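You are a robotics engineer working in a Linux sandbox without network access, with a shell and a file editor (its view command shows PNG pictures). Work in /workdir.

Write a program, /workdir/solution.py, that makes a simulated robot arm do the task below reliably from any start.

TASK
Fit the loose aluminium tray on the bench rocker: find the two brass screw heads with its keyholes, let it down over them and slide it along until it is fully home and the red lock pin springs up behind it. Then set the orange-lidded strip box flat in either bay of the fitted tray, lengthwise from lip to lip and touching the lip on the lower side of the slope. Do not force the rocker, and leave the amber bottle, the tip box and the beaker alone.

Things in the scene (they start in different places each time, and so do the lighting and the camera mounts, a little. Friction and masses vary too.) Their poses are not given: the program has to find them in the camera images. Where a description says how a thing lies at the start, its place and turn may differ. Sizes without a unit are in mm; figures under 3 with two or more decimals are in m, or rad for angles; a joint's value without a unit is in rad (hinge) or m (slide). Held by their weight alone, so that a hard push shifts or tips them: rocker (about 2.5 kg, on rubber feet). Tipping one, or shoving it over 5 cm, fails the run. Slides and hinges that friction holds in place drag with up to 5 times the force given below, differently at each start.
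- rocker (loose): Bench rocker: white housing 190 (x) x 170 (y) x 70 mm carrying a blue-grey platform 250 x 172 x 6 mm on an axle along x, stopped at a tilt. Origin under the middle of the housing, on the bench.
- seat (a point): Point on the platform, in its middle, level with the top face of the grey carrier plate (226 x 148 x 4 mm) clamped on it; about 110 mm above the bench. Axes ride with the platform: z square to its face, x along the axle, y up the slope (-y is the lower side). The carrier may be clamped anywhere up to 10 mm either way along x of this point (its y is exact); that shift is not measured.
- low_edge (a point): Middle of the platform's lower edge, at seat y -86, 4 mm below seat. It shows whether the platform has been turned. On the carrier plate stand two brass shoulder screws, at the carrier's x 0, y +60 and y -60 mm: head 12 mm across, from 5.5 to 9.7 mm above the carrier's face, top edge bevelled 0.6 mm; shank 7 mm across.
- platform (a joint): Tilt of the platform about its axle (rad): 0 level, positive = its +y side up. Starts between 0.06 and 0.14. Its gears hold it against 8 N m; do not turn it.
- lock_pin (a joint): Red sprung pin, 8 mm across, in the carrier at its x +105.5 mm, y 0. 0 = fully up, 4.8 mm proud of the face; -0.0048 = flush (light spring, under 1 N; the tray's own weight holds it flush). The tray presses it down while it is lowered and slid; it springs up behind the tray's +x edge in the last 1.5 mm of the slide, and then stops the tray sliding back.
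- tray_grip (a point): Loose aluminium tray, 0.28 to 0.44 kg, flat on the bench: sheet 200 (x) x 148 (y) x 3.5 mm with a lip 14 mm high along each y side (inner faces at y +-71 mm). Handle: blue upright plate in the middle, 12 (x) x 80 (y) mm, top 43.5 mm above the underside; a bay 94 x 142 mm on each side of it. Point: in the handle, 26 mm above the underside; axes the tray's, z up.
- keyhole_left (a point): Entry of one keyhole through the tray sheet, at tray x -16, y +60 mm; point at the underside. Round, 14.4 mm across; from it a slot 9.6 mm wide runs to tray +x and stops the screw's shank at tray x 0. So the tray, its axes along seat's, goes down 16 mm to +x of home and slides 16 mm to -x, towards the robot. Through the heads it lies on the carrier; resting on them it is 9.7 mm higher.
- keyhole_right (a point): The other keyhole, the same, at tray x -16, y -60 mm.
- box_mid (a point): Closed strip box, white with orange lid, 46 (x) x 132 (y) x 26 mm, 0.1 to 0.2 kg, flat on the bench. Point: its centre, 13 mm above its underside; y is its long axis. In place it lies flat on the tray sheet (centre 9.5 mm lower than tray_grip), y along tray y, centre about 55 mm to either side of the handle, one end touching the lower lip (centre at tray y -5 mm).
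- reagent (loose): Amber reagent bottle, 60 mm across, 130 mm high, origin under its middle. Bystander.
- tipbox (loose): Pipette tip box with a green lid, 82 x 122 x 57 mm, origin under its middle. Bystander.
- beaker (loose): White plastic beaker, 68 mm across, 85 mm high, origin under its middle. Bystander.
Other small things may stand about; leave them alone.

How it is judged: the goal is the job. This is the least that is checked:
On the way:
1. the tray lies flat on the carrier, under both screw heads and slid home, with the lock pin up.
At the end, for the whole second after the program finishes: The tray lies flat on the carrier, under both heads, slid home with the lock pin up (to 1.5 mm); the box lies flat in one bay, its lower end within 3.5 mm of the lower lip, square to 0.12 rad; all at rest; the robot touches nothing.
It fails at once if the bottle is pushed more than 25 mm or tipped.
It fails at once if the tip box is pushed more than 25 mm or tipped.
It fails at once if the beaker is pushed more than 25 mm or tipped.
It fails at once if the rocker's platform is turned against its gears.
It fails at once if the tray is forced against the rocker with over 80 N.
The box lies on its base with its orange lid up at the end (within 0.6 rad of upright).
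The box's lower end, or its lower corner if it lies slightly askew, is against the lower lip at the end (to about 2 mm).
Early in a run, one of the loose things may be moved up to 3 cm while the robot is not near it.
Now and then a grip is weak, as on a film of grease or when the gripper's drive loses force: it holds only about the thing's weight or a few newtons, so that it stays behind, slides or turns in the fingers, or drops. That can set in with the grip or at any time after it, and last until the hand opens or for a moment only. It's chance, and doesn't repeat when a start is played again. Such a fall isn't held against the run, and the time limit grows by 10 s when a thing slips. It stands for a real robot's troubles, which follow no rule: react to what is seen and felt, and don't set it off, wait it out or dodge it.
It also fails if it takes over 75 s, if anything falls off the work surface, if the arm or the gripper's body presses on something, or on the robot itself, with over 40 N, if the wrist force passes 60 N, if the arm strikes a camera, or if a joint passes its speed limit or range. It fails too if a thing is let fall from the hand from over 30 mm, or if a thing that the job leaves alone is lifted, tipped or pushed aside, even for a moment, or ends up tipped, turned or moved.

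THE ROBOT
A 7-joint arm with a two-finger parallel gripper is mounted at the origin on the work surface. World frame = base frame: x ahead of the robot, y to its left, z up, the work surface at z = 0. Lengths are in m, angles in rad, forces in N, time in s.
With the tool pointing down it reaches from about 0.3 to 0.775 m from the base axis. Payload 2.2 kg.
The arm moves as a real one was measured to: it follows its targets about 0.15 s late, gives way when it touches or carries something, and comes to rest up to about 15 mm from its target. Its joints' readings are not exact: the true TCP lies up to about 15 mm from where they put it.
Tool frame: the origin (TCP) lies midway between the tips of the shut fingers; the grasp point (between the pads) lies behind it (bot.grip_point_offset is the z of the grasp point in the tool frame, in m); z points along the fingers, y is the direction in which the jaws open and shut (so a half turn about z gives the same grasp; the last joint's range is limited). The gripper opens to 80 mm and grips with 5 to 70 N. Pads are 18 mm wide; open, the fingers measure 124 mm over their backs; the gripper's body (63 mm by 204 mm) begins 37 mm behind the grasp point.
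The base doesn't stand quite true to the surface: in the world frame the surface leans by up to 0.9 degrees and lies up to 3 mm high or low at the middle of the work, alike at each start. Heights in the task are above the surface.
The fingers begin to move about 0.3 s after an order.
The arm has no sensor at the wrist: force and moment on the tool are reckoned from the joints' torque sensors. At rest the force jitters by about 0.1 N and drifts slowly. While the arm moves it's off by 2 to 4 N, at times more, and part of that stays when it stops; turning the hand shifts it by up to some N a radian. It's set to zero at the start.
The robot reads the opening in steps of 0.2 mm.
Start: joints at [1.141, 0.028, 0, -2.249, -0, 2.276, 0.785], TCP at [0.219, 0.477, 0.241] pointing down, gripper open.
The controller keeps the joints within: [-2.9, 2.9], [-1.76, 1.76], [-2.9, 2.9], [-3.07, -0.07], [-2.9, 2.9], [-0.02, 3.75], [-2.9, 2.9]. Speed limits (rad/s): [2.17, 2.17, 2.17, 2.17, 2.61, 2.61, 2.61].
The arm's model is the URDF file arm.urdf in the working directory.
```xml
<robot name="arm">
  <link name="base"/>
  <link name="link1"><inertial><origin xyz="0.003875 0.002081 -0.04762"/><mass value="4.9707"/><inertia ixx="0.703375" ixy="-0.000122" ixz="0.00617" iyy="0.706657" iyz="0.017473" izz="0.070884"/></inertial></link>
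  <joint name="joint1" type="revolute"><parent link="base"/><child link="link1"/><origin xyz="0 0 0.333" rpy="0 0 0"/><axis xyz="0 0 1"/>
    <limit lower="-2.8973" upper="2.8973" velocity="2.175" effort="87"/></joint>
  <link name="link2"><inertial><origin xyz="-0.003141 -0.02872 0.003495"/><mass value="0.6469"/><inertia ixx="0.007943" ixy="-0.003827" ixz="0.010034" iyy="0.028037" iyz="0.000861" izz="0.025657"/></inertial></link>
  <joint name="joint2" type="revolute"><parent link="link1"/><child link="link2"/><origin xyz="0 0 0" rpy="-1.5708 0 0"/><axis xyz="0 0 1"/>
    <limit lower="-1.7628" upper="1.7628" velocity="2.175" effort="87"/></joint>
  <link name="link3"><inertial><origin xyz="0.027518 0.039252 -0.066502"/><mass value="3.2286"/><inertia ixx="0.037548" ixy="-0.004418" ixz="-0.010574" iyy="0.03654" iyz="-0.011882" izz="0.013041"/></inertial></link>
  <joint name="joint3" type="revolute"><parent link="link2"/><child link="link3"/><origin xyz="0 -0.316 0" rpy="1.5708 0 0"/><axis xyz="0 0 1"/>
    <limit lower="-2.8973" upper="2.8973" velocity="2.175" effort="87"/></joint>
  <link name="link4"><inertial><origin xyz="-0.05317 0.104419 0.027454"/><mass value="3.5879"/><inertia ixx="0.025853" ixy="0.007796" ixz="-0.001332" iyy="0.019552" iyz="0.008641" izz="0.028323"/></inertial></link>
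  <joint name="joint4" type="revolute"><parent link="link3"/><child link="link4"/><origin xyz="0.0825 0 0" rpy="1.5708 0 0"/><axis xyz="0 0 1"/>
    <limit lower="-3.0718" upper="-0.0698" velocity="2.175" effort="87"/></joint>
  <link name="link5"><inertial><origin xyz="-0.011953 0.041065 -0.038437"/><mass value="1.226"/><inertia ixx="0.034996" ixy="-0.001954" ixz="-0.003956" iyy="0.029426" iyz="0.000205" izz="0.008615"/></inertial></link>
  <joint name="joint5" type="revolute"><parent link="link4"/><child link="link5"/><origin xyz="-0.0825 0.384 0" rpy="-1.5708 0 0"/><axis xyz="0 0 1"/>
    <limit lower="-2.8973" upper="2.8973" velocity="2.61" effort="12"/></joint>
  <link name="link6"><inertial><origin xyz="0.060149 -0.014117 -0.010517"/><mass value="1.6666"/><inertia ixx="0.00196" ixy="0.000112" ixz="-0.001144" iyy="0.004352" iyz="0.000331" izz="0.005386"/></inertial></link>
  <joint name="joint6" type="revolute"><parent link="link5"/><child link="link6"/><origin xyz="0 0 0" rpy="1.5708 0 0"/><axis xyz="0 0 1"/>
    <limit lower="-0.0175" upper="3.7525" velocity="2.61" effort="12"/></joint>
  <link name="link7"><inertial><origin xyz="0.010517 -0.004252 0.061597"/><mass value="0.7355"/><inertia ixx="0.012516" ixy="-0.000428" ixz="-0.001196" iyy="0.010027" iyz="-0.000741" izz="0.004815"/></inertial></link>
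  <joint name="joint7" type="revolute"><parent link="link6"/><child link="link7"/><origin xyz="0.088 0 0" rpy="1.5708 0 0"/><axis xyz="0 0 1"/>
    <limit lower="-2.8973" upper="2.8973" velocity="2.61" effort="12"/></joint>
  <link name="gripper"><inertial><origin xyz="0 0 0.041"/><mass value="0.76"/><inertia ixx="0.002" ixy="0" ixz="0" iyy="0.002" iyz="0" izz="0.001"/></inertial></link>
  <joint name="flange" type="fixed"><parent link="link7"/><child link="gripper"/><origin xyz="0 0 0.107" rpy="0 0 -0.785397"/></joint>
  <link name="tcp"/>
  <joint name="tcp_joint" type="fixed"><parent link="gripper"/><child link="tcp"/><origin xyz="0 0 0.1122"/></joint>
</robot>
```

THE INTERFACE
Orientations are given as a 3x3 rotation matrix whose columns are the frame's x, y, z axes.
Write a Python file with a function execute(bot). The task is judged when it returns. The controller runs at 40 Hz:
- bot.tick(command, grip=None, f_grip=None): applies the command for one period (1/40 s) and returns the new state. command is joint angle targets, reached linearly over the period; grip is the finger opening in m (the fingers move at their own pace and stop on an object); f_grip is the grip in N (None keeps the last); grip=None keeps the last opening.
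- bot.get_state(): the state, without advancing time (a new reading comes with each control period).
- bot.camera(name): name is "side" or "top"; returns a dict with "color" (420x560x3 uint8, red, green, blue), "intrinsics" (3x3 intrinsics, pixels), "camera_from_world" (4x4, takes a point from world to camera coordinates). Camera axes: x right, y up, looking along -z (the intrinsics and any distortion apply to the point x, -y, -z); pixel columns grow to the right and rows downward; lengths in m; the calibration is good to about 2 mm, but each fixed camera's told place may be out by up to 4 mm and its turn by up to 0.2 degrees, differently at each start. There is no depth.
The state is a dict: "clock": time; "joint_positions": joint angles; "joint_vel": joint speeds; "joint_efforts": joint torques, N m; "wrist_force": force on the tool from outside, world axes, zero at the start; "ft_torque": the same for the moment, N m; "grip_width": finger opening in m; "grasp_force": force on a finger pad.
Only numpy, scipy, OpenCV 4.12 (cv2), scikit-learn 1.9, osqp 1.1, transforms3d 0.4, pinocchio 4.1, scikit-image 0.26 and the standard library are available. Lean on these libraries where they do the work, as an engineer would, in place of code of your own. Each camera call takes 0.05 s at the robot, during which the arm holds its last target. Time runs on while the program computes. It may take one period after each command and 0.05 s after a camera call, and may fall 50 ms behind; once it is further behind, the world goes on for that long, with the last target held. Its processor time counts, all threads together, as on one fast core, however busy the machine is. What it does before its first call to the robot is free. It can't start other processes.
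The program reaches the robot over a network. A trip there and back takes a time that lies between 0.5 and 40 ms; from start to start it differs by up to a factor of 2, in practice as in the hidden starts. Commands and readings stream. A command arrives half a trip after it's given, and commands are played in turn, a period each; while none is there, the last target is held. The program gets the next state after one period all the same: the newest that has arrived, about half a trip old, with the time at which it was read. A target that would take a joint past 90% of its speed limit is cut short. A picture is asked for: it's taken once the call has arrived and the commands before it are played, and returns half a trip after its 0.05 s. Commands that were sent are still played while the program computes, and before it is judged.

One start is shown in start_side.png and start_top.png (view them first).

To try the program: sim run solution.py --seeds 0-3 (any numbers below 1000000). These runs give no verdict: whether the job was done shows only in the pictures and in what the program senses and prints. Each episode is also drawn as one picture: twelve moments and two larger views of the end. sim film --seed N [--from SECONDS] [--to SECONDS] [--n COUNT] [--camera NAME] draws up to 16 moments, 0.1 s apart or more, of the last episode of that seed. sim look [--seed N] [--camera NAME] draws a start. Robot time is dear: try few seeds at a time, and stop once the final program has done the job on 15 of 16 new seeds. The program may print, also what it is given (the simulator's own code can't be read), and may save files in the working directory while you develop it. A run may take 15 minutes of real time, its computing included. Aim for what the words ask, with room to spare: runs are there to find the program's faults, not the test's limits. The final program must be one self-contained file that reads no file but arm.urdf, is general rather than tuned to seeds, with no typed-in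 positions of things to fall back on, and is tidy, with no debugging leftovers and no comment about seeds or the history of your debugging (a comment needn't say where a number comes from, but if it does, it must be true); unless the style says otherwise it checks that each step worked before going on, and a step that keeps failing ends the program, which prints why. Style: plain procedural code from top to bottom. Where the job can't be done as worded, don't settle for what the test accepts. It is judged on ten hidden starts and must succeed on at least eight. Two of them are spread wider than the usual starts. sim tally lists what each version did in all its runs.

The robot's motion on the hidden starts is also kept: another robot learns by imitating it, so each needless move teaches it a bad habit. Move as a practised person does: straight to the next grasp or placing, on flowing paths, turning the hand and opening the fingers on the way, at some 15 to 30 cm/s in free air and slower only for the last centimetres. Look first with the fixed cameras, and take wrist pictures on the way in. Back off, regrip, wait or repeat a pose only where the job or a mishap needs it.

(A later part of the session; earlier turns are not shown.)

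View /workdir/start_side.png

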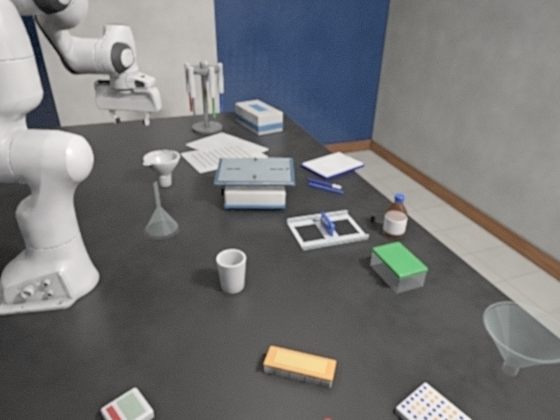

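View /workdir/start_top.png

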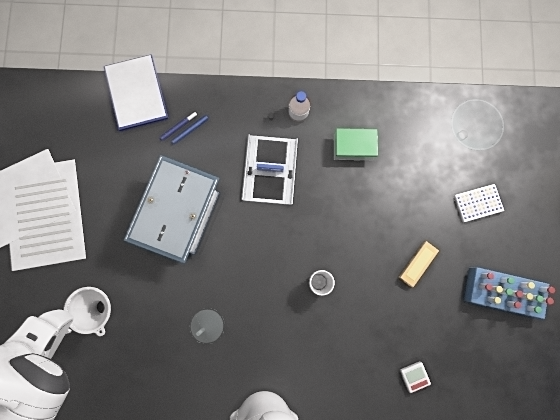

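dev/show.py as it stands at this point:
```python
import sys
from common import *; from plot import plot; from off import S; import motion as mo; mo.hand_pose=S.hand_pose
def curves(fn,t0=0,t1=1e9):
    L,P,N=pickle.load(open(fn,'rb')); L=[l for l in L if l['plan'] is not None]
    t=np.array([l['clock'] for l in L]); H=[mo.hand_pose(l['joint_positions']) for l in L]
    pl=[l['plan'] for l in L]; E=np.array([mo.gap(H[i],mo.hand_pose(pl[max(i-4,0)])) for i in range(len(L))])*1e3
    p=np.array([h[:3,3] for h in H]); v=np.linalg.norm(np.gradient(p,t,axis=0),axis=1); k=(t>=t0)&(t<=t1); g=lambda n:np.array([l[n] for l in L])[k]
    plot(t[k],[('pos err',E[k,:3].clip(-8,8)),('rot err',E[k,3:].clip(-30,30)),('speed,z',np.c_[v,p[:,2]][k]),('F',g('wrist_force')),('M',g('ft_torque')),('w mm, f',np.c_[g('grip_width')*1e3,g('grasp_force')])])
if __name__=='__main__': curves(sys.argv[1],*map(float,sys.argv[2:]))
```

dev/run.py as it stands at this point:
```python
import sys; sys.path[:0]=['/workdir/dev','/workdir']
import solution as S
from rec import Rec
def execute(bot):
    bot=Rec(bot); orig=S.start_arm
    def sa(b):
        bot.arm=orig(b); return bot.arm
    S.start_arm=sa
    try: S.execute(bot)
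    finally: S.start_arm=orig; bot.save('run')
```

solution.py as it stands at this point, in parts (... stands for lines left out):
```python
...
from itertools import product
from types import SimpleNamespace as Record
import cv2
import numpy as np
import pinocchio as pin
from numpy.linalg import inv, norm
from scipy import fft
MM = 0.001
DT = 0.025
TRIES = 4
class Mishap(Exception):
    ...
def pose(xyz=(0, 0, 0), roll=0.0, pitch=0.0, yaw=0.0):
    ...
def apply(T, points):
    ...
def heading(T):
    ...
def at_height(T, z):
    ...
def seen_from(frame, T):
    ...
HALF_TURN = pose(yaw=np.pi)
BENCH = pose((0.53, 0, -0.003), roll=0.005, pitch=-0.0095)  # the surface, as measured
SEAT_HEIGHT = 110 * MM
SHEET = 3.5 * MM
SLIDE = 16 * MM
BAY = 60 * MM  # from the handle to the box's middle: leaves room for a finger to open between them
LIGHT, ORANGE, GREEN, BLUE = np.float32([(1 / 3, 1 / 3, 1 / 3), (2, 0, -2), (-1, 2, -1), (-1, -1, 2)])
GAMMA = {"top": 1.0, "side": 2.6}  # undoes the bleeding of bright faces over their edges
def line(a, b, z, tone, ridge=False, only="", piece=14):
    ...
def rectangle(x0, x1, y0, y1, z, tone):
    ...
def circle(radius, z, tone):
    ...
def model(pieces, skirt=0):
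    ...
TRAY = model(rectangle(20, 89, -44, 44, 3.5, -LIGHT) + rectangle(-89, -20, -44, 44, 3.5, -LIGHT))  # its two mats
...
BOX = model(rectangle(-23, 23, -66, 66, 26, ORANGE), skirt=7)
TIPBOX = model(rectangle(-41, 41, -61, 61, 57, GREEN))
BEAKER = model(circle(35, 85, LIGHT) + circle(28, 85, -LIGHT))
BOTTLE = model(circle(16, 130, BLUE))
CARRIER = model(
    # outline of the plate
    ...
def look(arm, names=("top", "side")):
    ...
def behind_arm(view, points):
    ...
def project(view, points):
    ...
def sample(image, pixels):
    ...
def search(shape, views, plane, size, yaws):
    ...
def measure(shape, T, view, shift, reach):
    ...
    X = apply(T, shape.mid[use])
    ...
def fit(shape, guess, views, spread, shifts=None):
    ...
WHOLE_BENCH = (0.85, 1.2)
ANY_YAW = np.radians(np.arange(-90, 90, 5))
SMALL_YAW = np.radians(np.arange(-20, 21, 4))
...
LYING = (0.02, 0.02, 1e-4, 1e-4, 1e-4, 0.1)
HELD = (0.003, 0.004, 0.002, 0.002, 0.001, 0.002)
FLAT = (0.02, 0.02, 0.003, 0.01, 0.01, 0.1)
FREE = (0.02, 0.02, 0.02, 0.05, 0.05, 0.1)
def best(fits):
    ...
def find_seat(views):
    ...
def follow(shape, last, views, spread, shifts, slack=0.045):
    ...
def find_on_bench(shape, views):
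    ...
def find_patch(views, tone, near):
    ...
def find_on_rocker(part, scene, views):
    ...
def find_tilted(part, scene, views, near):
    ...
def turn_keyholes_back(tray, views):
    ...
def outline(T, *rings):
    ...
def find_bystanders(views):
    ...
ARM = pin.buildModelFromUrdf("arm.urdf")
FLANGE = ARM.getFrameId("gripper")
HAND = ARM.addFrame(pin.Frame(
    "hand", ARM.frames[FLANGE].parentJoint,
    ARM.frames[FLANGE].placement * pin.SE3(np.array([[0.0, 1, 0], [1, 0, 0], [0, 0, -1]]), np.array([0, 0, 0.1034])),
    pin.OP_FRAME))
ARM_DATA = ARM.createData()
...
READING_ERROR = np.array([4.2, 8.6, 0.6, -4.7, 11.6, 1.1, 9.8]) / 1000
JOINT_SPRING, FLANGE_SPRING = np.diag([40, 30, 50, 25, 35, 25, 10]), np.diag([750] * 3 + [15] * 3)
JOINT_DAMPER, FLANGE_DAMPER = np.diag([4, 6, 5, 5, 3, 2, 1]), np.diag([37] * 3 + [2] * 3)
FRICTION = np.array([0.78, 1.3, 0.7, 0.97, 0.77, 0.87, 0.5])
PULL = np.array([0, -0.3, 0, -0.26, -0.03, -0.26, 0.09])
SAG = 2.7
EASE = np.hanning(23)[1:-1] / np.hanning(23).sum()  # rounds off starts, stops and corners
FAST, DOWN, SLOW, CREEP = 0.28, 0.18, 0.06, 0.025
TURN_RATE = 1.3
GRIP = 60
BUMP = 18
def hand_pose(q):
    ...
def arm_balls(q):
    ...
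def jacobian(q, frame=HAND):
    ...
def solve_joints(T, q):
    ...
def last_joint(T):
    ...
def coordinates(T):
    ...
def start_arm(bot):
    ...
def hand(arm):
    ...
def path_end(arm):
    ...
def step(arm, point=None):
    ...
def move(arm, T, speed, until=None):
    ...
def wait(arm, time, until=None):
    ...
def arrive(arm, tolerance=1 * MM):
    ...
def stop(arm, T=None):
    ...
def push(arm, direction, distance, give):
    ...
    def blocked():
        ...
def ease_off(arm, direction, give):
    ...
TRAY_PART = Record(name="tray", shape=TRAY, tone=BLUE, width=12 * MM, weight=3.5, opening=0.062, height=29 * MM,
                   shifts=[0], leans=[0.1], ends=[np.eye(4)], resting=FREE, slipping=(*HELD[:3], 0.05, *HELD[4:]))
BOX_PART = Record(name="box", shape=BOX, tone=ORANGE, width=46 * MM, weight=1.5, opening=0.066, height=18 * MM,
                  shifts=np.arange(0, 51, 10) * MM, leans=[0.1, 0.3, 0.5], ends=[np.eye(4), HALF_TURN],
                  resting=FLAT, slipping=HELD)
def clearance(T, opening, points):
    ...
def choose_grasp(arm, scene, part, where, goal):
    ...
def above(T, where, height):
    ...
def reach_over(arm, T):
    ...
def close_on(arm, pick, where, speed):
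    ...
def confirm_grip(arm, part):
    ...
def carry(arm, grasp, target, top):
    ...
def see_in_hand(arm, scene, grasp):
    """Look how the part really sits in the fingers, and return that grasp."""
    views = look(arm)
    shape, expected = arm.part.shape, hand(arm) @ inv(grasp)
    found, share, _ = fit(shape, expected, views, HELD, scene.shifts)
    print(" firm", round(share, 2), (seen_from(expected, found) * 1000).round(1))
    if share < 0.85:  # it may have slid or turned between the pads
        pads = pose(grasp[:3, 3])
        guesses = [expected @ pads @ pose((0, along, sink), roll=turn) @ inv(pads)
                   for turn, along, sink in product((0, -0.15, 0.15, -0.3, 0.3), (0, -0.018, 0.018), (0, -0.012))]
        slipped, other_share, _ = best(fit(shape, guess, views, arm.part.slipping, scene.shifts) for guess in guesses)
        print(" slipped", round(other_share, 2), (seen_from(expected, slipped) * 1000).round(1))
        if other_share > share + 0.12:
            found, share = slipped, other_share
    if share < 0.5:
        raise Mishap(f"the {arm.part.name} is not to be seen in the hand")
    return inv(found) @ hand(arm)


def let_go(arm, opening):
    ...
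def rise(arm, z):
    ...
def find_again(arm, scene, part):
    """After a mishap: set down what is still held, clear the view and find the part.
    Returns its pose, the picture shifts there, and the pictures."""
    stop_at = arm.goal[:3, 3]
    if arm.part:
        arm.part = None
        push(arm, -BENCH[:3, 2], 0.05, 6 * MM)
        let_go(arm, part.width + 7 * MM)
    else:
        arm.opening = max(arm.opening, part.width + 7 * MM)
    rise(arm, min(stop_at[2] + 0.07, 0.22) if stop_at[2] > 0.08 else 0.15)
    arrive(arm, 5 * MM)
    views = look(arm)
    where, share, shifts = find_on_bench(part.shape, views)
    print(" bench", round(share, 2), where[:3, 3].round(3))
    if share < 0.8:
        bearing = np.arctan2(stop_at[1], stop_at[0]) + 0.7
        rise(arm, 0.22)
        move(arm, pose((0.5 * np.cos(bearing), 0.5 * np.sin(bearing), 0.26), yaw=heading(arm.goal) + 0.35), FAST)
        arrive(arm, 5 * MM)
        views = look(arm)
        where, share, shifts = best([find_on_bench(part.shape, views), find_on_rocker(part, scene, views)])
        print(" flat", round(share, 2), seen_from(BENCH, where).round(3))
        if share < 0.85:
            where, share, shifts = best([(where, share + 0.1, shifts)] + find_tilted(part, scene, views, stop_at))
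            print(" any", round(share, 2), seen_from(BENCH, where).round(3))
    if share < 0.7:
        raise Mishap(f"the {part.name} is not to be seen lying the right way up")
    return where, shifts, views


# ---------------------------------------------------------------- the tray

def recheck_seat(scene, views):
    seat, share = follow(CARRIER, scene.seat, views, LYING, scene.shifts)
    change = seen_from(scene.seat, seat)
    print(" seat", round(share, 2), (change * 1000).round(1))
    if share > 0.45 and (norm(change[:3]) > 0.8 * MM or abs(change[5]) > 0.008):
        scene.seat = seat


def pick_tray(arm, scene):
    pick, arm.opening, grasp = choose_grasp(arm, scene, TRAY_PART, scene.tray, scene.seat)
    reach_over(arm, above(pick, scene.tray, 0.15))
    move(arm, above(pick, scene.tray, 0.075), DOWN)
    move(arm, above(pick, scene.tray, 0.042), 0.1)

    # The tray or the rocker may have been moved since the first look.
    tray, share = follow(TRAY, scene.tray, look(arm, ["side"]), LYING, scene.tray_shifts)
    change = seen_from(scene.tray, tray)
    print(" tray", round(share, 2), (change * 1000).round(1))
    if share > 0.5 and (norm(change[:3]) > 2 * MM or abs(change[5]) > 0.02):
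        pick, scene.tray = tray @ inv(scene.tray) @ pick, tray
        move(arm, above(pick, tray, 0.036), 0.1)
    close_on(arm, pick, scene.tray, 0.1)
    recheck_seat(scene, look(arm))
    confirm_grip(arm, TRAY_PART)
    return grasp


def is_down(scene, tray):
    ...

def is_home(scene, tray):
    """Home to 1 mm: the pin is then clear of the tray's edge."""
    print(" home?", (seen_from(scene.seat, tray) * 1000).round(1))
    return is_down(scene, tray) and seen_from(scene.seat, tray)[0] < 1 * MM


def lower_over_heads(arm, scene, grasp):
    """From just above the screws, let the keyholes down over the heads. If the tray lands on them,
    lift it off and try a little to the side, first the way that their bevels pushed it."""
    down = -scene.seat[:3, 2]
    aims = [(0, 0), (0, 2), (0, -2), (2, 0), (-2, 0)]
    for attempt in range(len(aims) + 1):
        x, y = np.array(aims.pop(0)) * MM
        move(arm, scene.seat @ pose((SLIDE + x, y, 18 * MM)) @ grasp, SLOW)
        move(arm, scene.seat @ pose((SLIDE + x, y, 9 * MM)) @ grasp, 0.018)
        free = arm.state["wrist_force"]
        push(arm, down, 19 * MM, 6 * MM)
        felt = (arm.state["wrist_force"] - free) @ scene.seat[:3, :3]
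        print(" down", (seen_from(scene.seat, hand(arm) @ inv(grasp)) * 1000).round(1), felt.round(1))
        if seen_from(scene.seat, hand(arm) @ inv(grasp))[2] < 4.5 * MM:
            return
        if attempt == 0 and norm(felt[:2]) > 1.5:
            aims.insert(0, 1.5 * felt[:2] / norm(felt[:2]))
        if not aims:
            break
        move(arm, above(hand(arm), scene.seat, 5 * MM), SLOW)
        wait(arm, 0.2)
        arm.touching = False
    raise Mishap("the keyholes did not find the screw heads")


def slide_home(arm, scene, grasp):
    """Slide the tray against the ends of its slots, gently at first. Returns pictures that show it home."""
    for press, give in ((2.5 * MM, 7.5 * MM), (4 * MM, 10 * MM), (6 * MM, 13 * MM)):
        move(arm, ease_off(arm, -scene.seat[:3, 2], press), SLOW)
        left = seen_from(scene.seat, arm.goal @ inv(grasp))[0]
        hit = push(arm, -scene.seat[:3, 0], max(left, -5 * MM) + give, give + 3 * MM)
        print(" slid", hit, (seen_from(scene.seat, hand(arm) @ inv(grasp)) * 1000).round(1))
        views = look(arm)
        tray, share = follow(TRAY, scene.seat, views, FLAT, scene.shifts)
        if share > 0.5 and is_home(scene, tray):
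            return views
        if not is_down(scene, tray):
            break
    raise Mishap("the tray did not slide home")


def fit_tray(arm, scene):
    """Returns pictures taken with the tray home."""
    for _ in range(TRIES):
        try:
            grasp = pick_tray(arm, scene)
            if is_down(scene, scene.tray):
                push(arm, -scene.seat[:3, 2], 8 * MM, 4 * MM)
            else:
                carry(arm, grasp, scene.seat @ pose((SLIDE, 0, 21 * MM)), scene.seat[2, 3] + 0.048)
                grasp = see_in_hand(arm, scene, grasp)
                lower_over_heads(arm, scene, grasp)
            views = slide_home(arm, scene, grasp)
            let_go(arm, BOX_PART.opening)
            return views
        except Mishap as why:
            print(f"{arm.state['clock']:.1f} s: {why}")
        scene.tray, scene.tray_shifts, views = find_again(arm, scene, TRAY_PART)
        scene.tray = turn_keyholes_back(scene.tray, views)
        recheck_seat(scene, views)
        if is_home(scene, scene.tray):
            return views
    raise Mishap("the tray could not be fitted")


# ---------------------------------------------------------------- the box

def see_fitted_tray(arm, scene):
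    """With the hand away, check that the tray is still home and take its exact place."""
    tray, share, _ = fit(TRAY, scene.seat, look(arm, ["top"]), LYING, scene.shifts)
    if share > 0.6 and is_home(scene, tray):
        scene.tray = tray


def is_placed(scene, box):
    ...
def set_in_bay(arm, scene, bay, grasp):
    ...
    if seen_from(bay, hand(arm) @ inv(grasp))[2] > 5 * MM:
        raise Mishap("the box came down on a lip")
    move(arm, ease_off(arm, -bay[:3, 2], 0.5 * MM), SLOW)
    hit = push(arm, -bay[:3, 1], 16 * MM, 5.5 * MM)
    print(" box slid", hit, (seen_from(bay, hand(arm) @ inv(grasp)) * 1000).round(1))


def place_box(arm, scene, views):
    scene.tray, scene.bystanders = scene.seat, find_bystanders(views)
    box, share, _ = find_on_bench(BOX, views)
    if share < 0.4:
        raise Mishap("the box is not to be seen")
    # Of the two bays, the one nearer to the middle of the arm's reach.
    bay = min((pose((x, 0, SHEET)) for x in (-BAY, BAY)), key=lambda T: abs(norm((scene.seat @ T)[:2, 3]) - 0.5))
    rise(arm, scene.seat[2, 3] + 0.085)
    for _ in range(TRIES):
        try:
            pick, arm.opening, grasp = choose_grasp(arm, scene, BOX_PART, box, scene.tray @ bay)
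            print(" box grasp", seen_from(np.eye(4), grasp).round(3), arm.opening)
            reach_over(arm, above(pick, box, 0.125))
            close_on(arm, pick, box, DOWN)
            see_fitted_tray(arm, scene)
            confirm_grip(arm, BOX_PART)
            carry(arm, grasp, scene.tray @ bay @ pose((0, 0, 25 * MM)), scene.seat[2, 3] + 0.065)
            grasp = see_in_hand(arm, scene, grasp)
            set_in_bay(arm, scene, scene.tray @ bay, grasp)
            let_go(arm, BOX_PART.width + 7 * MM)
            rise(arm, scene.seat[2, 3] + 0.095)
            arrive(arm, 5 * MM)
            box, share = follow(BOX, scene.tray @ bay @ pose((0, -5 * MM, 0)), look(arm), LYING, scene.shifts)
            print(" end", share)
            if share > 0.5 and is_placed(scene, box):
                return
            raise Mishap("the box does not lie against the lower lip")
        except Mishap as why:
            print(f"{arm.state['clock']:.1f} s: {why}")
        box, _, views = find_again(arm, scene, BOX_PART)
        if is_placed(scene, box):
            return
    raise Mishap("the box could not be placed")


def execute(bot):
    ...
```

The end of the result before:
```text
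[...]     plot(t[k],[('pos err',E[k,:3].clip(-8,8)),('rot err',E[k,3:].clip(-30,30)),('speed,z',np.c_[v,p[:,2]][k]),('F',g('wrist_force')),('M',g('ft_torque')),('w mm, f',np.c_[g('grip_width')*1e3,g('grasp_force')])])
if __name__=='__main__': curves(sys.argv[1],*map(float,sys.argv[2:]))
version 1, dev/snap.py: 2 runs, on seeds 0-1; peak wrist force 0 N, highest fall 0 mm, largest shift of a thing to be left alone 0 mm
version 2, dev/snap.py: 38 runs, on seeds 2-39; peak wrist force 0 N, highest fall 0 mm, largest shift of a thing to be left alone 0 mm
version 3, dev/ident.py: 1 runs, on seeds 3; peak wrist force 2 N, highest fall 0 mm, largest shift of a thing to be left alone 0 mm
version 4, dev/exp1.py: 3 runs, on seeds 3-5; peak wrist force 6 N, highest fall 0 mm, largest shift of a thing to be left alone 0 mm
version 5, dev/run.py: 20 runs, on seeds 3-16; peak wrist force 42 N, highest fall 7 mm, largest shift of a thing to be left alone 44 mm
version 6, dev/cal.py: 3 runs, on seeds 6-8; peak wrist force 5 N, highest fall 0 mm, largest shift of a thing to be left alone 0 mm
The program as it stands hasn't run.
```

```bash
cd /workdir/dev; python show.py /workdir/data/run_68fb96.pkl 21.5 26; cat rec.py; ls /workdir /workdir/dev
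```

View /tmp/p.png

```text
import pickle,numpy as np,time,hashlib
class Rec:
    def __init__(s,bot): s.b=bot; s.L=[]; s.P=[]; s.grip_point_offset=bot.grip_point_offset; s.arm=None; s.notes=[]
    def get_state(s): return s.b.get_state()
    def tick(s,c,grip=None,f_grip=None):
        r=s.b.tick(c,grip=grip,f_grip=f_grip); s.L.append(dict(r,c=np.array(c),grip=grip,f=f_grip,plan=None if s.arm is None else s.arm.plan[-1])); return r
    def camera(s,n):
        r=s.b.camera(n); s.P.append(dict(r,name=n,s=s.b.get_state())); return r
    def save(s,tag):
        key=hashlib.md5(s.P[0]['camera_from_world'].tobytes()).hexdigest()[:6]; fn=f'data/{tag}_{key}.pkl'
        pickle.dump((s.L,s.P,s.notes),open(fn,'wb')); print('log',fn)
/workdir:
arm.urdf
data
dev
pics
solution.py
start_side.png
start_top.png

/workdir/dev:
ba.py
ba2.py
ba3.py
cal.py
common.py
exp1.py
fr.py
ident.py
lsim.py
motion.py
off.py
ov.py
plot.py
rec.py
run.py
show.py
snap.py
t1.py
t10.py
t11.py
t12.py
t13.py
t14.py
t15.py
t16.py
t17.py
t2.py
t3.py
t4.py
t5.py
t6.py
t7.py
t8.py
t9.py
tune.py
vis0.py
vis1.py
vis2.py
vis3.py
```

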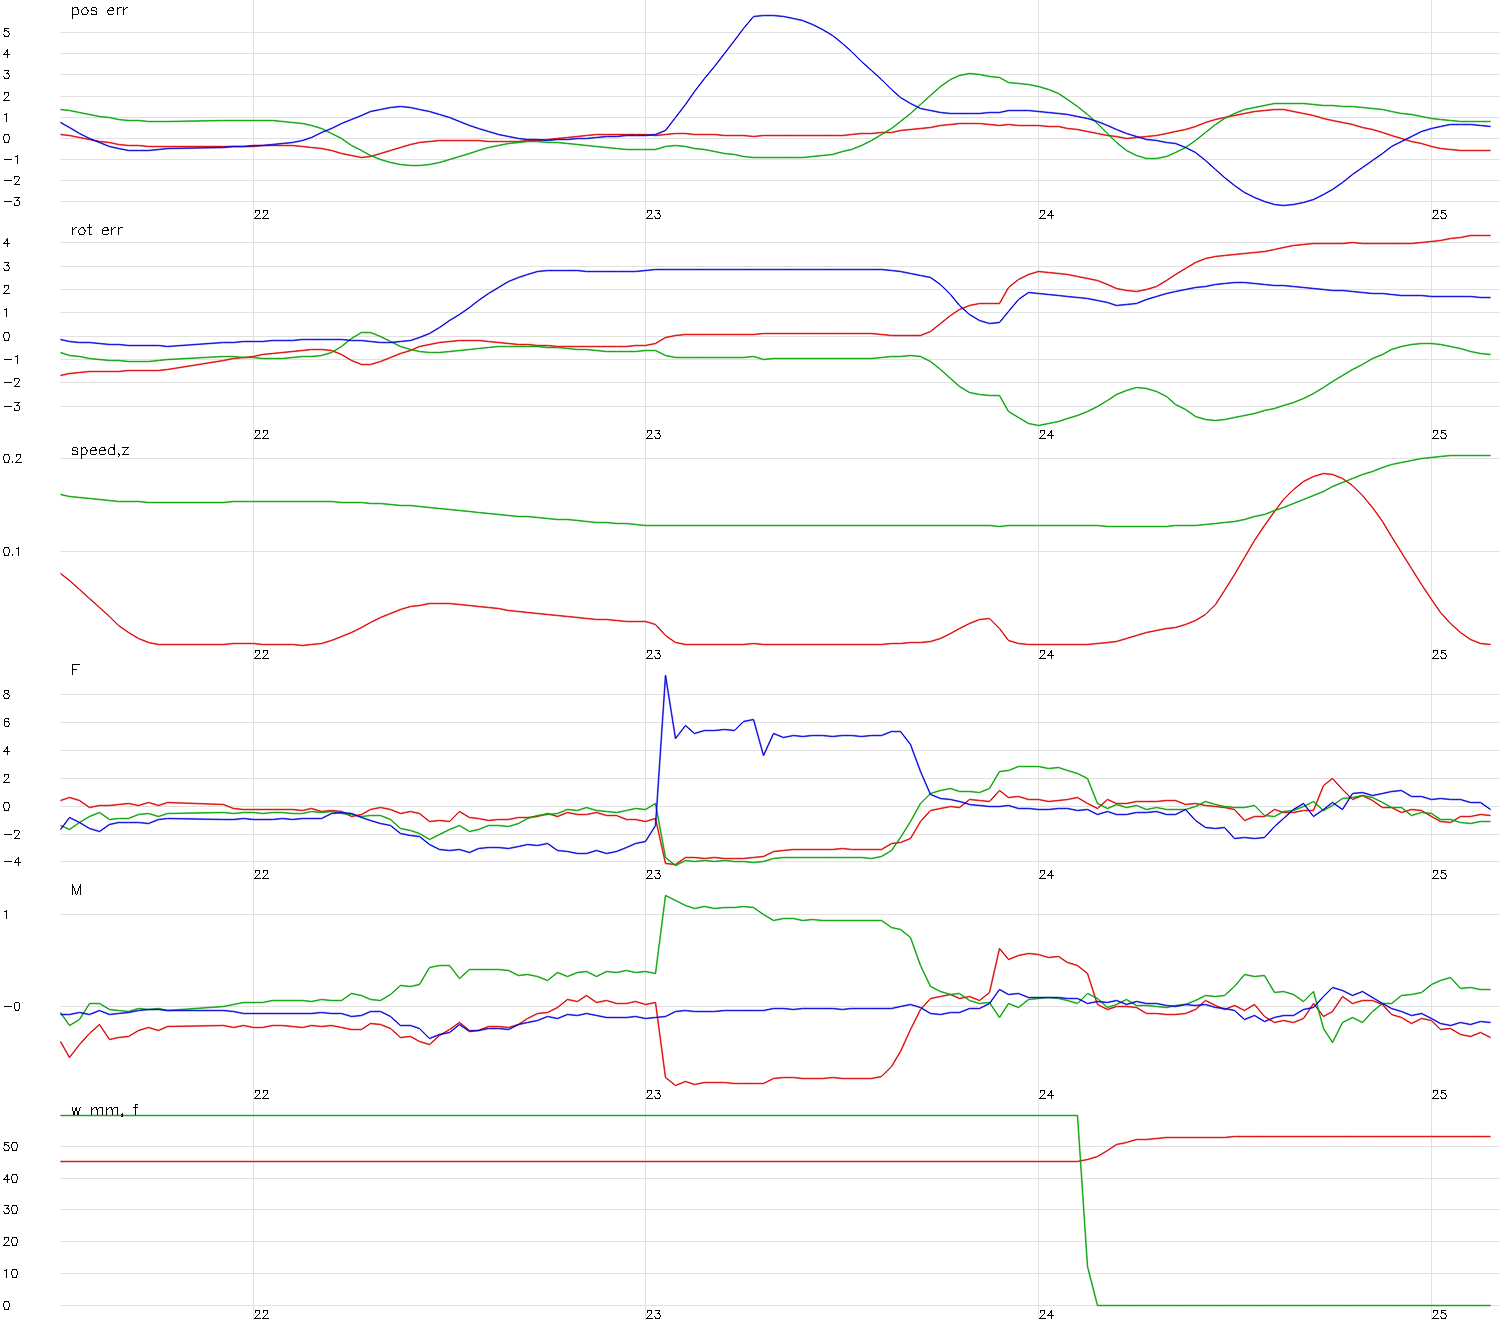

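```bash
cd /workdir; python - <<'E'
s=open('solution.py').read()
a=s.index("def see_fitted_tray"); b=s.index("def place_box")
s=s[:a]+'''def see_fitted_tray(scene, views):
    """Take the exact place of the tray, which has 1.3 mm of play on the screws and 1.5 mm at the pin."""
    tray, share, _ = fit(TRAY, scene.tray, views, LYING, scene.shifts)
    print(" fitted", round(share, 2), (seen_from(scene.seat, tray) * 1000).round(1))
    if share > 0.6 and is_down(scene, tray):
        scene.tray = tray


def is_placed(scene, box):
    x, y, z, *_ = seen_from(scene.tray, box)
    askew = np.arcsin(abs(box[:3, 1] @ scene.tray[:3, 0]))
    print(" placed?", (seen_from(scene.tray, box) * 1000).round(1))
    return 29 * MM < abs(x) < 77 * MM and -10 * MM < y < -3 * MM and abs(z - SHEET) < 4 * MM and askew < 0.08


def set_in_bay(arm, bay, grasp):
    """From just above the bay, let the box down between the lips and slide it until it feels the
    lower one. The push is kept light, as it would turn the tray on the screws."""
    down, downhill = -bay[:3, 2], -bay[:3, 1]
    move(arm, bay @ pose((0, 0, 20 * MM)) @ grasp, SLOW)
    move(arm, bay @ pose((0, 0, 4 * MM)) @ grasp, 0.035)
    push(arm, down, 14 * MM, 4.5 * MM)
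    print(" box down", (seen_from(bay, hand(arm) @ inv(grasp)) * 1000).round(1))
    if seen_from(bay, hand(arm) @ inv(grasp))[2] > 5 * MM:
        raise Mishap("the box came down on a lip")
    move(arm, ease_off(arm, down, 0.5 * MM), SLOW)
    for distance in (8.5 * MM, 2 * MM, 2 * MM):
        move(arm, pose(distance * downhill) @ path_end(arm), CREEP)
        wait(arm, (len(EASE) + 2) * DT)
        print(" box slid", (seen_from(bay, hand(arm) @ inv(grasp)) * 1000).round(1), round(arm.lag @ downhill * 1000, 1))
        if arm.lag @ downhill > 1.3 * MM:
            return
    raise Mishap("the box did not meet the lower lip")


'''+s[b:]
s=s.replace('see_fitted_tray(arm, scene)\n','see_fitted_tray(scene, look(arm, ["top"]))\n')
s=s.replace("set_in_bay(arm, scene, scene.tray @ bay, grasp)","set_in_bay(arm, scene.tray @ bay, grasp)")
s=s.replace('''            box, share = follow(BOX, scene.tray @ bay @ pose((0, -5 * MM, 0)), look(arm), LYING, scene.shifts)
''','''            views = look(arm)
            t_, s_, _ = fit(TRAY, scene.tray, views, LYING, scene.shifts); print(" last tray", round(s_, 2), (seen_from(scene.seat, t_) * 1000).round(1))
            box, share = follow(BOX, scene.tray @ bay @ pose((0, -5 * MM, 0)), views, LYING, scene.shifts)
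''')
open('solution.py','w').write(s)
E
sim run dev/run.py --seeds 11 | grep -v drawn
```

```text
seed 11: ran (24.95 s, 0.17 s of it while the program computed)
  peaks (forces smoothed over 0.04 s; joint_speed as a share of its limit): {'wrist_N': 6.75, 'joint_speed': 0.46}
  printed:
     tray 0.96 [  3.2 -21.5   0.1   0.    0.    1.4]
     seat 1.0 [-0.   0.1 -0.   0.   0.   0.5]
     firm 1.0 [-3.1 -5.6  2.1 -0.3  0.1 -0.4]
     down [16.3 -0.3  1.8  0.7 -1.3  1.3] [-3.   1.3  7.2]
     slid False [-0.6  0.6  2.1  6.2 -7.5  5.6]
     home? [-0.6  0.   2.3 -6.7  1.8 11.1]
     box grasp [ 0.     0.04   0.018 -0.1   -0.     0.   ] 0.066
     fitted 1.0 [-0.5  1.4 -0.1  0.   0.1  0.6]
     firm 1.0 [-2.3 -5.8  1.9 -0.2 -0.   0. ]
     box down [ 0.4  0.   0.7  1.3 -1.1  1.5]
     box slid [ 0.8 -6.   1.4  3.6 -3.4  0.2] 2.5
     last tray 0.82 [-0.1  0.9 -0.   0.1  0.8  9.1]
     end 1.0
     placed? [-59.5  -5.9   3.6   0.1   1.1  12.2]
    Done: the tray is home and the box lies against its lower lip.
    log data/run_57c138.pkl
1 run
```

```bash
cd /workdir; sim run dev/run.py --seeds 17-22 | grep -v drawn
```

```text
seed 17: ran (24.57 s, 0.42 s of it while the program computed)
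  peaks (forces smoothed over 0.04 s; joint_speed as a share of its limit): {'wrist_N': 6.63, 'joint_speed': 0.28}
  printed:
     tray 0.89 [ 0.2 -0.3  0.  -0.  -0.  -3.3]
     seat 0.83 [-0.  -0.  -0.  -0.  -0.  -0.3]
     firm 0.77 [-2.9  2.7  0.4 -0.3 -0.1  0.1]
     slipped 0.8 [ -3.    2.5   0.9 -16.4  -0.1   0.2]
     down [16.3 -0.7  0.8  0.4 -1.   1. ] [-1.9  0.1  5.4]
     slid False [-0.7 -0.1  1.   6.1 -7.1  4.1]
     home? [-0.6 -0.1  1.4 -2.2 -2.3  3.6]
     box grasp [ 0.     0.01   0.018 -0.1   -0.     0.   ] 0.066
     fitted 1.0 [-0.2  1.1 -0.1 -0.  -0.1 -1.3]
     firm 0.93 [-2.9  5.4  0.  -0.1 -0.  -0.1]
     box down [ 0.2 -0.4  0.3  1.5  0.  -0.8]
     box slid [ 0.4 -6.7  0.7  3.7 -2.2 -0.4] 1.7
     last tray 0.8 [ 0.2  0.5 -0.   0.   0.   0.6]
     end 1.0
     placed? [-59.2  -5.8   3.6  -0.   -0.   -0.1]
    Done: the tray is home and the box lies against its lower lip.
    log data/run_f23387.pkl
seed 18: ran (25.47 s, 0.22 s of it while the program computed)
  peaks (forces smoothed over 0.04 s; joint_speed as a share of its limit): {'wrist_N': 7.95, 'joint_speed': 0.28}
  printed:
     tray 0.93 [ 0.1 -0.6  0.   0.   0.   5.6]
     seat 0.94 [-0.1  0.1 -0.   0.   0.   0.3]
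     firm 1.0 [ 1.2 -1.7  1.4 -0.7 -0.  -0.5]
     down [16.2 -0.5  1.2  0.4 -1.1  0.6] [ 0.2 -3.1  7.1]
     slid False [ 0.   0.6  1.4  6.7 -5.4  4.8]
     home? [ 0.1  0.8  1.5 -8.2 -2.  -1.3]
     box grasp [ 0.     0.     0.018 -0.1   -0.     0.   ] 0.066
     fitted 1.0 [-0.1  1.4 -0.2 -0.  -0.1 -0.9]
     firm 0.92 [ 0.9 -3.   1.3 -0.1  0.  -0. ]
     box down [ 0.2  0.   0.9  0.6 -0.5  2.1]
     box slid [-0.1 -5.7  1.6  4.8 -3.   2.5] 2.8
     last tray 0.88 [ 0.1  0.5 -0.1  0.1  1.5  9.8]
     end 1.0
     placed? [-59.6  -6.9   3.8   0.    0.3   1.8]
    Done: the tray is home and the box lies against its lower lip.
    log data/run_c83421.pkl
seed 19: ran (24.71 s, 0.13 s of it while the program computed)
  peaks (forces smoothed over 0.04 s; joint_speed as a share of its limit): {'wrist_N': 7.03, 'joint_speed': 0.41}
  printed:
     tray 0.96 [-0.1 -0.   0.  -0.  -0.  -1.2]
     seat 0.98 [-0.   0.  -0.  -0.  -0.  -0.4]
     firm 1.0 [ 2.1 -2.2  0.9 -0.1  0.1 -0.3]
     down [16.1 -0.3  0.7  1.1 -1.8  2.4] [-1.9 -0.5  5.9]
     slid False [-0.6  0.7  0.8  6.9 -9.1  3.9]
     home? [-0.6  0.4  0.9 -6.5  2.5 -1.7]
     box grasp [ 0.     0.     0.018 -0.1   -0.     0.   ] 0.066
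     fitted 1.0 [-0.4  1.  -0.1 -0.  -0.1 -0.9]
     firm 0.96 [ 1.8 -3.2  0.9 -0.   0.  -0. ]
     box down [ 0.2 -0.3  0.3  0.5 -0.5  2.2]
     box slid [ 0.4 -6.1  0.6  2.8 -3.3  1.6] 2.3
     last tray 0.81 [-0.1  0.   0.   0.   0.7  6.7]
     end 1.0
     placed? [-59.3  -5.7   3.6  -0.   -0.2  -1.8]
    Done: the tray is home and the box lies against its lower lip.
    log data/run_068575.pkl
seed 20: ran (23.78 s, 0.23 s of it while the program computed)
  peaks (forces smoothed over 0.04 s; joint_speed as a share of its limit): {'wrist_N': 7.04, 'joint_speed': 0.43}
  printed:
     tray 0.89 [-0.   0.   0.   0.   0.   1.9]
     seat 0.93 [ 0.   0.   0.  -0.  -0.1 -0.9]
     firm 0.97 [-2.7 -2.1  1.1 -0.   0.  -0.2]
     down [15.9 -0.5  0.9 -0.5 -1.   0.2] [-1.3 -1.2  5.9]
     slid False [ -0.9   0.2   1.3   1.9 -11.8   4.1]
     home? [-0.7  0.1  1.5 -4.1 -5.1  4.7]
     box grasp [ 0.     0.     0.018 -0.1   -0.     0.   ] 0.066
     fitted 1.0 [ 0.2  1.1 -0.1 -0.1 -0.7 -6.9]
     firm 0.87 [-0.9 -1.8  1.1 -0.1  0.   0. ]
     box down [ 0.1 -0.4  0.4 -0.1 -1.4  2.5]
     box slid [ 1.2 -5.8  0.5  0.6 -3.2  3.3] 2.7
     last tray 0.84 [ 0.3 -0.6  0.1  0.2  1.7 17.3]
     end 1.0
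     placed? [-59.3  -6.6   3.7   0.    0.2   2.1]
    Done: the tray is home and the box lies against its lower lip.
    log data/run_4a81f4.pkl
seed 21: ran (24.77 s, 0.12 s of it while the program computed)
  peaks (forces smoothed over 0.04 s; joint_speed as a share of its limit): {'wrist_N': 6.85, 'joint_speed': 0.31}
  printed:
     tray 0.96 [-0.2 -0.3  0.   0.   0.   3.1]
     seat 1.0 [-0.1 -0.   0.   0.   0.   0.4]
     firm 1.0 [-1.  -4.2 -0.1 -0.   0.1 -0.3]
     down [16.1 -0.2 -0.3 -0.3 -0.6  2.3] [-1.3 -0.7  5.8]
     slid False [-1.2  0.1  0.1  3.8 -7.3  6.4]
     home? [-1.1 -0.3  0.9 -5.4  3.1 11.7]
     box grasp [ 0.     0.     0.018 -0.1   -0.     0.   ] 0.066
     fitted 1.0 [-0.5  1.2 -0.1  0.   0.2  1.5]
     firm 0.96 [ 0.3  0.3  0.9 -0.   0.   0. ]
     box down [ 0.1 -0.2  0.1  0.1 -1.1  0.8]
     box slid [ 0.6 -5.6  0.8  2.8 -4.1  2.2] 2.8
     last tray 0.72 [-0.3 -0.2  0.1  0.1  1.1  8.3]
     end 1.0
     placed? [-60.3  -5.6   3.6  -0.   -0.7  -5.6]
    Done: the tray is home and the box lies against its lower lip.
    log data/run_8423b8.pkl
seed 22: ran (38.68 s, 0.33 s of it while the program computed)
  peaks (forces smoothed over 0.04 s; joint_speed as a share of its limit): {'wrist_N': 11.67, 'joint_speed': 0.7}
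  printed:
     tray 1.0 [-0.1 -0.   0.  -0.  -0.  -1.2]
     seat 0.97 [0.  0.  0.  0.  0.  0.1]
     firm 0.97 [-3.2 -0.   0.5 -0.1  0.  -0.3]
     down [16.2 -1.   6.3 -1.   0.3 -1.1] [-0.2 -1.6  7.6]
     down [15.6 -1.6  8.  -0.9  2.1  0.5] [-2.2 -0.3  7.7]
     down [15.4 -0.9 13.1 -1.1  3.5  0.6] [-0.5  0.2  3.9]
     down [16.  -1.6 10.2  1.2  1.4 -1.7] [-2.  -1.4  7. ]
     down [17.9 -0.  17.1  0.9  0.1  0.4] [-0.6 -0.4  5. ]
     down [13.7 -0.4 16.7  0.   2.5  0.1] [-0.8  0.1  3.8]
    16.1 s: the keyholes did not find the screw heads
     bench 0.29 [0.603 0.579 0.001]
     flat 1.0 [-0.058  0.125  0.11   0.092  0.003  0.107]
     seat 0.64 [ 0.7  0.2 -0.  -0.  -0.1 -0.6]
     home? [ 13.    0.9   0.2  -8.6  -2.8 -12.5]
     tray 1.0 [-0.5  0.1 -0.  -0.  -0.3 -3.6]
     seat 0.55 [ 1.6 -0.3  0.9 -0.  -0.3 -2.8]
     slid False [ -0.2   1.5   0.5  -6.9 -14.1  -6.1]
     home? [-3.   0.6  0.7 -2.6 -9.  -6.2]
     box grasp [ 0.     0.     0.018 -0.     0.157  3.138] 0.066
     fitted 1.0 [-2.4  1.5 -0.1 -0.  -0.  -0.2]
     firm 0.96 [-1.5 -0.9  1.2 -0.   0.  -0. ]
     box down [-0.2 -0.4  0.3 -0.7  0.3  2.8]
     box slid [ 0.5 -6.5  0.7  0.  -0.8  1.6] 2.0
     last tray 0.64 [-3.1  0.3 -0.  -0.  -0.3 -2.9]
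     end 1.0
     placed? [60.3 -5.3  3.5 -0.1 -0.7 -6.7]
    Done: the tray is home and the box lies against its lower lip.
    log data/run_36f476.pkl
6 run
```

```bash
cd /workdir/dev; python show.py /workdir/data/run_36f476.pkl 4 19; cd ..; sim film --seed 22 --from 7 --to 18 --n 12 --camera side
```

View /tmp/p.png

```text
picture: /workdir/pics/part_3_22.png
```

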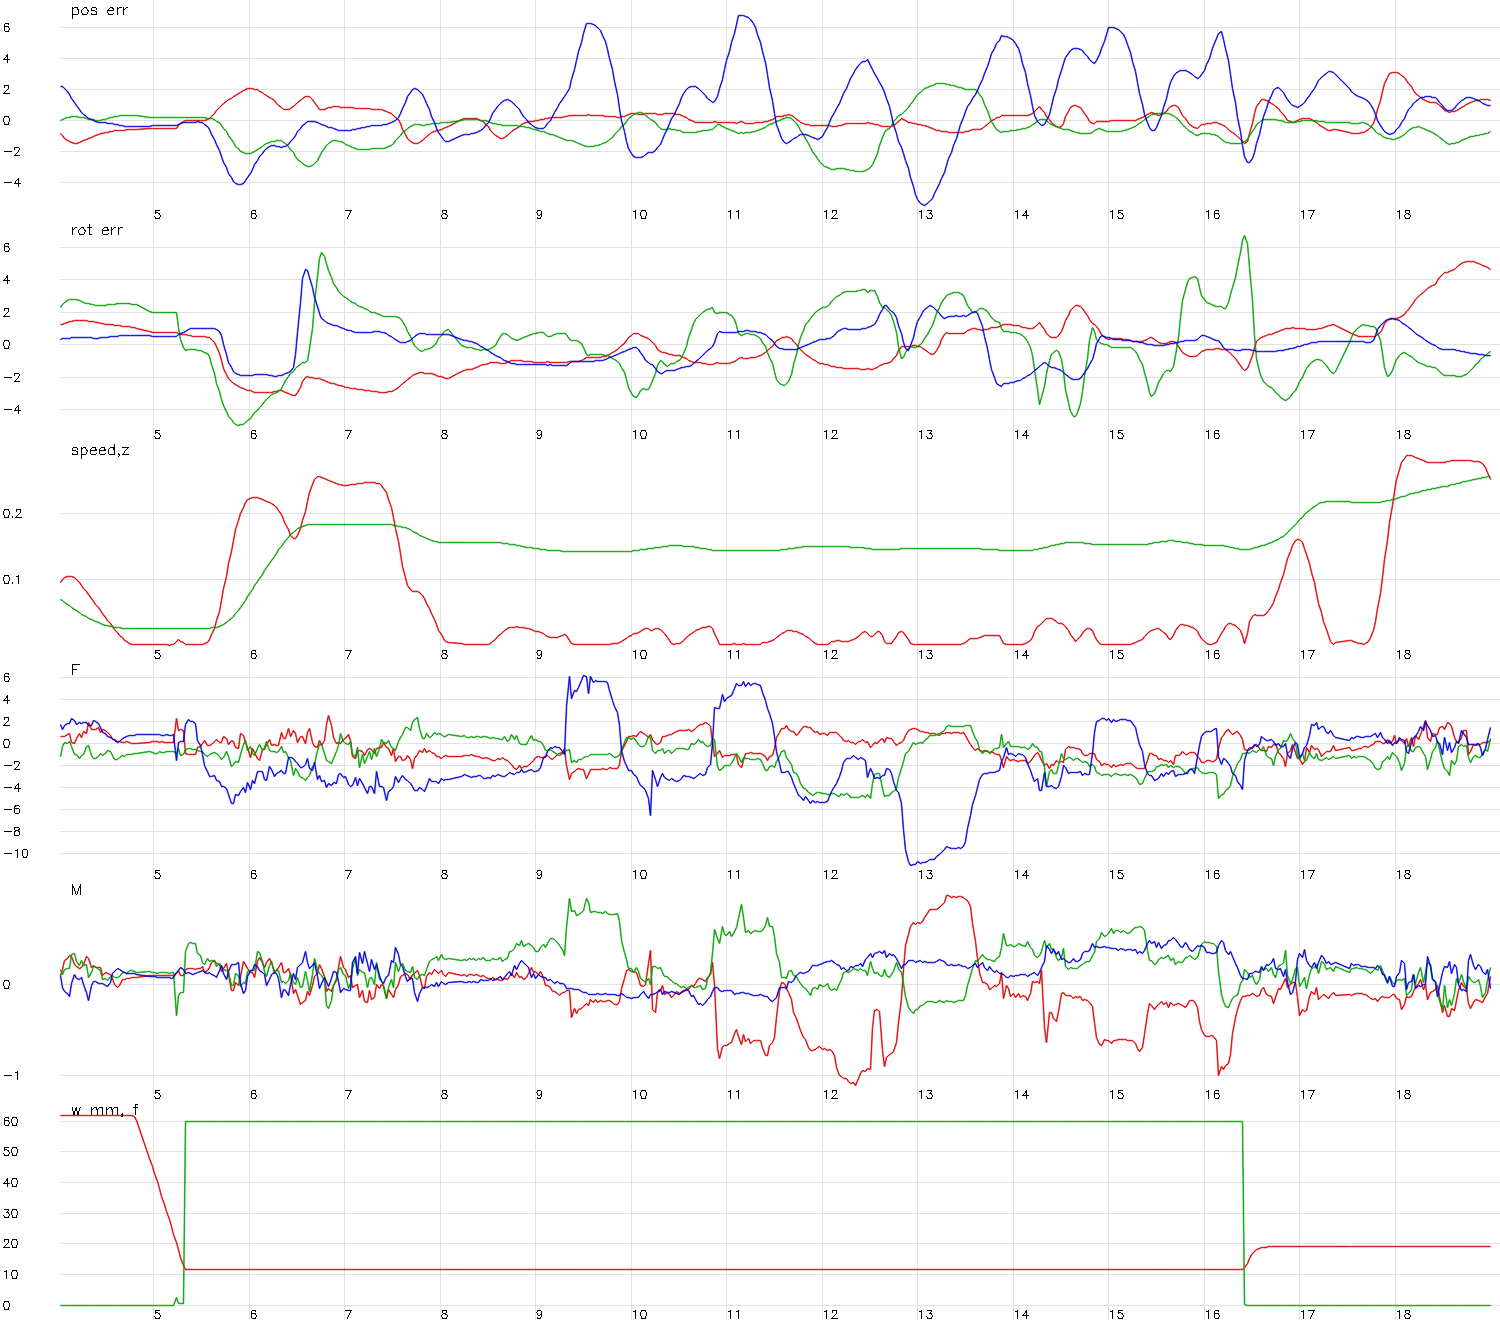

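View /workdir/pics/part_3_22.png

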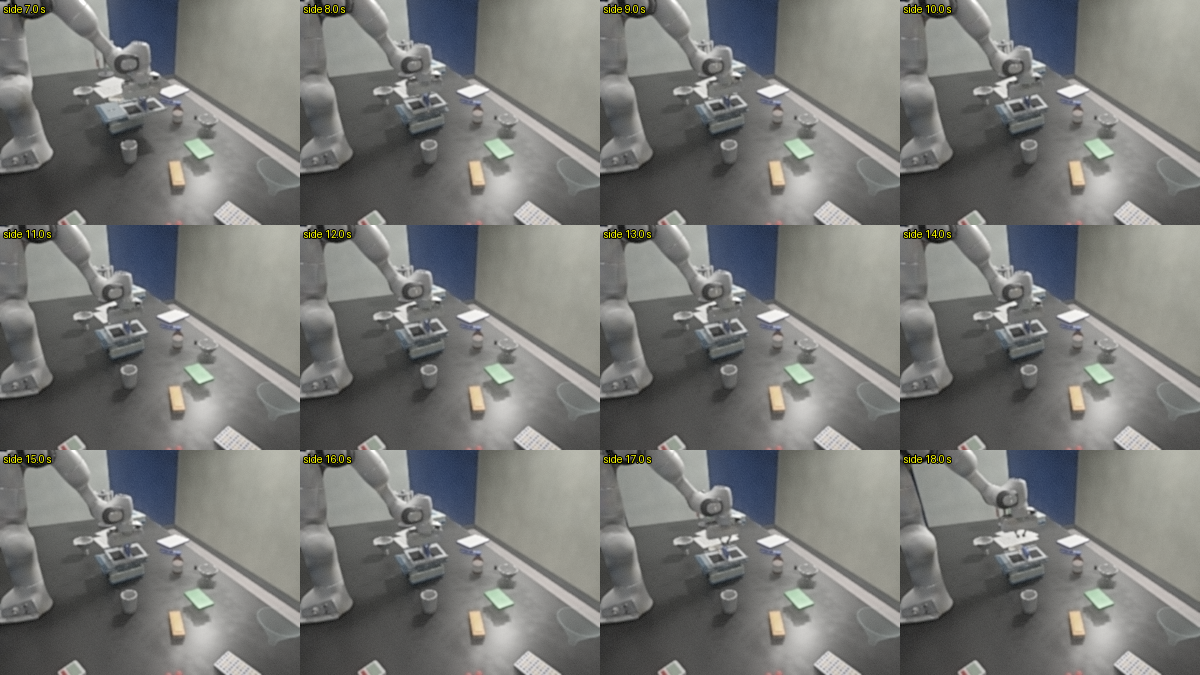

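```bash
cd /workdir; python - <<'E'
s=open('solution.py').read()
a=s.index("def recheck_seat"); b=s.index("def pick_tray")
s=s[:a]+'''def recheck_seat(scene, views):
    """Follow the rocker if it has moved. A carrier that is mostly covered shows only a large move."""
    seat, share = follow(CARRIER, scene.seat, views, LYING, scene.shifts)
    change = seen_from(scene.seat, seat)
    print(" seat", round(share, 2), (change * 1000).round(1))
    if share > 0.45 and max(norm(change[:3]), 0.1 * abs(change[5])) > (0.8 if share > 0.75 else 4) * MM:
        scene.seat = seat


'''+s[b:]
a=s.index("def lower_over_heads"); b=s.index("def slide_home")
s=s[:a]+'''def lower_over_heads(arm, scene, grasp):
    """From just above the screws, let the keyholes down over the heads. If the tray lands on them, lift
    it off and try a little to the side, first the way that their bevels pushed it. Returns the grasp."""
    def height():
        return seen_from(scene.seat, hand(arm) @ inv(grasp))[2]

    aims = [(0, 0), (0, 2), (0, -2), (2, 0), (-2, 0)]
    for attempt in range(5):
        x, y = np.array(aims.pop(0)) * MM
        move(arm, scene.seat @ pose((SLIDE + x, y, 18 * MM)) @ grasp, SLOW)
        move(arm, scene.seat @ pose((SLIDE + x, y, 9 * MM)) @ grasp, 0.018)
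        free = arm.state["wrist_force"]
        push(arm, -scene.seat[:3, 2], 19 * MM, 6 * MM)
        felt = (arm.state["wrist_force"] - free) @ scene.seat[:3, :2]
        print(" down", (seen_from(scene.seat, hand(arm) @ inv(grasp)) * 1000).round(1), felt.round(1))
        if height() > 4 * MM:  # on the heads, unless it has slid down between the pads
            grasp = see_in_hand(arm, scene, grasp)
            print(" seen", (seen_from(scene.seat, hand(arm) @ inv(grasp)) * 1000).round(1))
        if height() < 4 * MM:
            return grasp
        if attempt == 0 and norm(felt) > 1.5:
            aims.insert(0, 1.5 * felt / norm(felt))
        move(arm, above(hand(arm), scene.seat, 7 * MM), SLOW)
        wait(arm, 0.2)
        arm.touching = False
    raise Mishap("the keyholes did not find the screw heads")


'''+s[b:]
s=s.replace("                lower_over_heads(arm, scene, grasp)","                grasp = lower_over_heads(arm, scene, grasp)")
open('solution.py','w').write(s)
E
cat > dev/inject.py <<'E'
"""Dev only: opens the fingers a little at a chosen moment, to try the recovery code."""
import sys,json; sys.path[:0]=['/workdir/dev','/workdir']
import numpy as np
import solution as S
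from rec import Rec
class Inj(Rec):
    def __init__(s,bot,plan): super().__init__(bot); s.plan=plan; s.t0={}; s.active=None
    def tick(s,c,grip=None,f_grip=None):
        a=s.arm; t=a.state['clock']
        if a.part: s.t0.setdefault(a.part.name,t)
        if s.plan and s.active is None and a.part and a.part.name==s.plan[0][0] and t>s.t0[a.part.name]+s.plan[0][1]:
            p=s.plan.pop(0); s.active=(t+p[2],a.part.width+p[3]*1e-3); print('INJECT',round(t,2),p)
        if s.active:
            if t<s.active[0]: grip=max(grip,s.active[1])
            else: s.active=None
        return super().tick(c,grip,f_grip)
def execute(bot):
    bot=Inj(bot,json.load(open('/workdir/dev/inject.json'))); orig=S.start_arm
    def sa(b):
        bot.arm=orig(b); return bot.arm
    S.start_arm=sa
    try: S.execute(bot)
    finally: S.start_arm=orig; bot.save('inj')
E
echo '[["tray",3.4,0.25,1.5],["box",0.0,0.9,2]]' > dev/inject.json
sim run dev/inject.py --seeds 22 | grep -v drawn
```

```text
seed 22: ran (33.14 s, 0.42 s of it while the program computed)
  peaks (forces smoothed over 0.04 s; joint_speed as a share of its limit): {'wrist_N': 6.15, 'joint_speed': 0.65}
  printed:
     tray 1.0 [-0.  -0.1  0.  -0.  -0.  -1.2]
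     seat 0.97 [0.  0.  0.  0.  0.  0.1]
     firm 0.94 [-3.1 -0.1  0.5 -0.1 -0.  -0.2]
    INJECT 8.77 ['tray', 3.4, 0.25, 1.5]
     down [16.7 -0.6  9.6 -0.6 -2.2 -0.7] [-2.3  0.7]
     firm 0.73 [-0.5 -0.5 -1.8  0.8  0.1 -0.5]
     slipped 0.97 [-0.  -0.5 -3.  55.2 -0.1 -0.8]
     seen [15.9 -0.9  5.5 54.5 -1.  -0.7]
     down [14.3  0.   2.5 -2.1  1.5 -0.5] [-2.4  0.1]
     slid False [-2.   0.5  2.9  0.4 -8.8  2.6]
     home? [-1.3  0.3  1.1 -1.3 -4.6  1. ]
     box grasp [ 0.     0.     0.018 -0.     0.157  3.138] 0.066
     fitted 1.0 [-0.8  1.2 -0.1 -0.  -0.2 -1.7]
    INJECT 17.47 ['box', 0.0, 0.9, 2]
    18.8 s: the box slipped out of the fingers
     bench 1.0 [ 0.535 -0.361 -0.005]
     placed? [  18.7 -498.7  -60.3  -98.6  -24.1 -475.3]
     box grasp [ 0.     0.     0.018 -0.1   -0.     0.   ] 0.066
     fitted 1.0 [-0.8  1.2 -0.1 -0.  -0.2 -1.8]
     firm 0.92 [-1.4 -0.5 -1.5  0.1  0.  -0.1]
     box down [-0.   0.4  2.2  1.3 -0.7 -0.5]
     box slid [ 0.9 -6.9  2.8  1.2 -1.8 -2.4] 1.6
     last tray 0.69 [-1.8  1.3 -0.1  0.   0.1  0.9]
     end 1.0
     placed? [61.1 -4.2  3.4 -0.1 -1.  -9.9]
    Done: the tray is home and the box lies against its lower lip.
    log data/inj_36f476.pkl
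1 run
```

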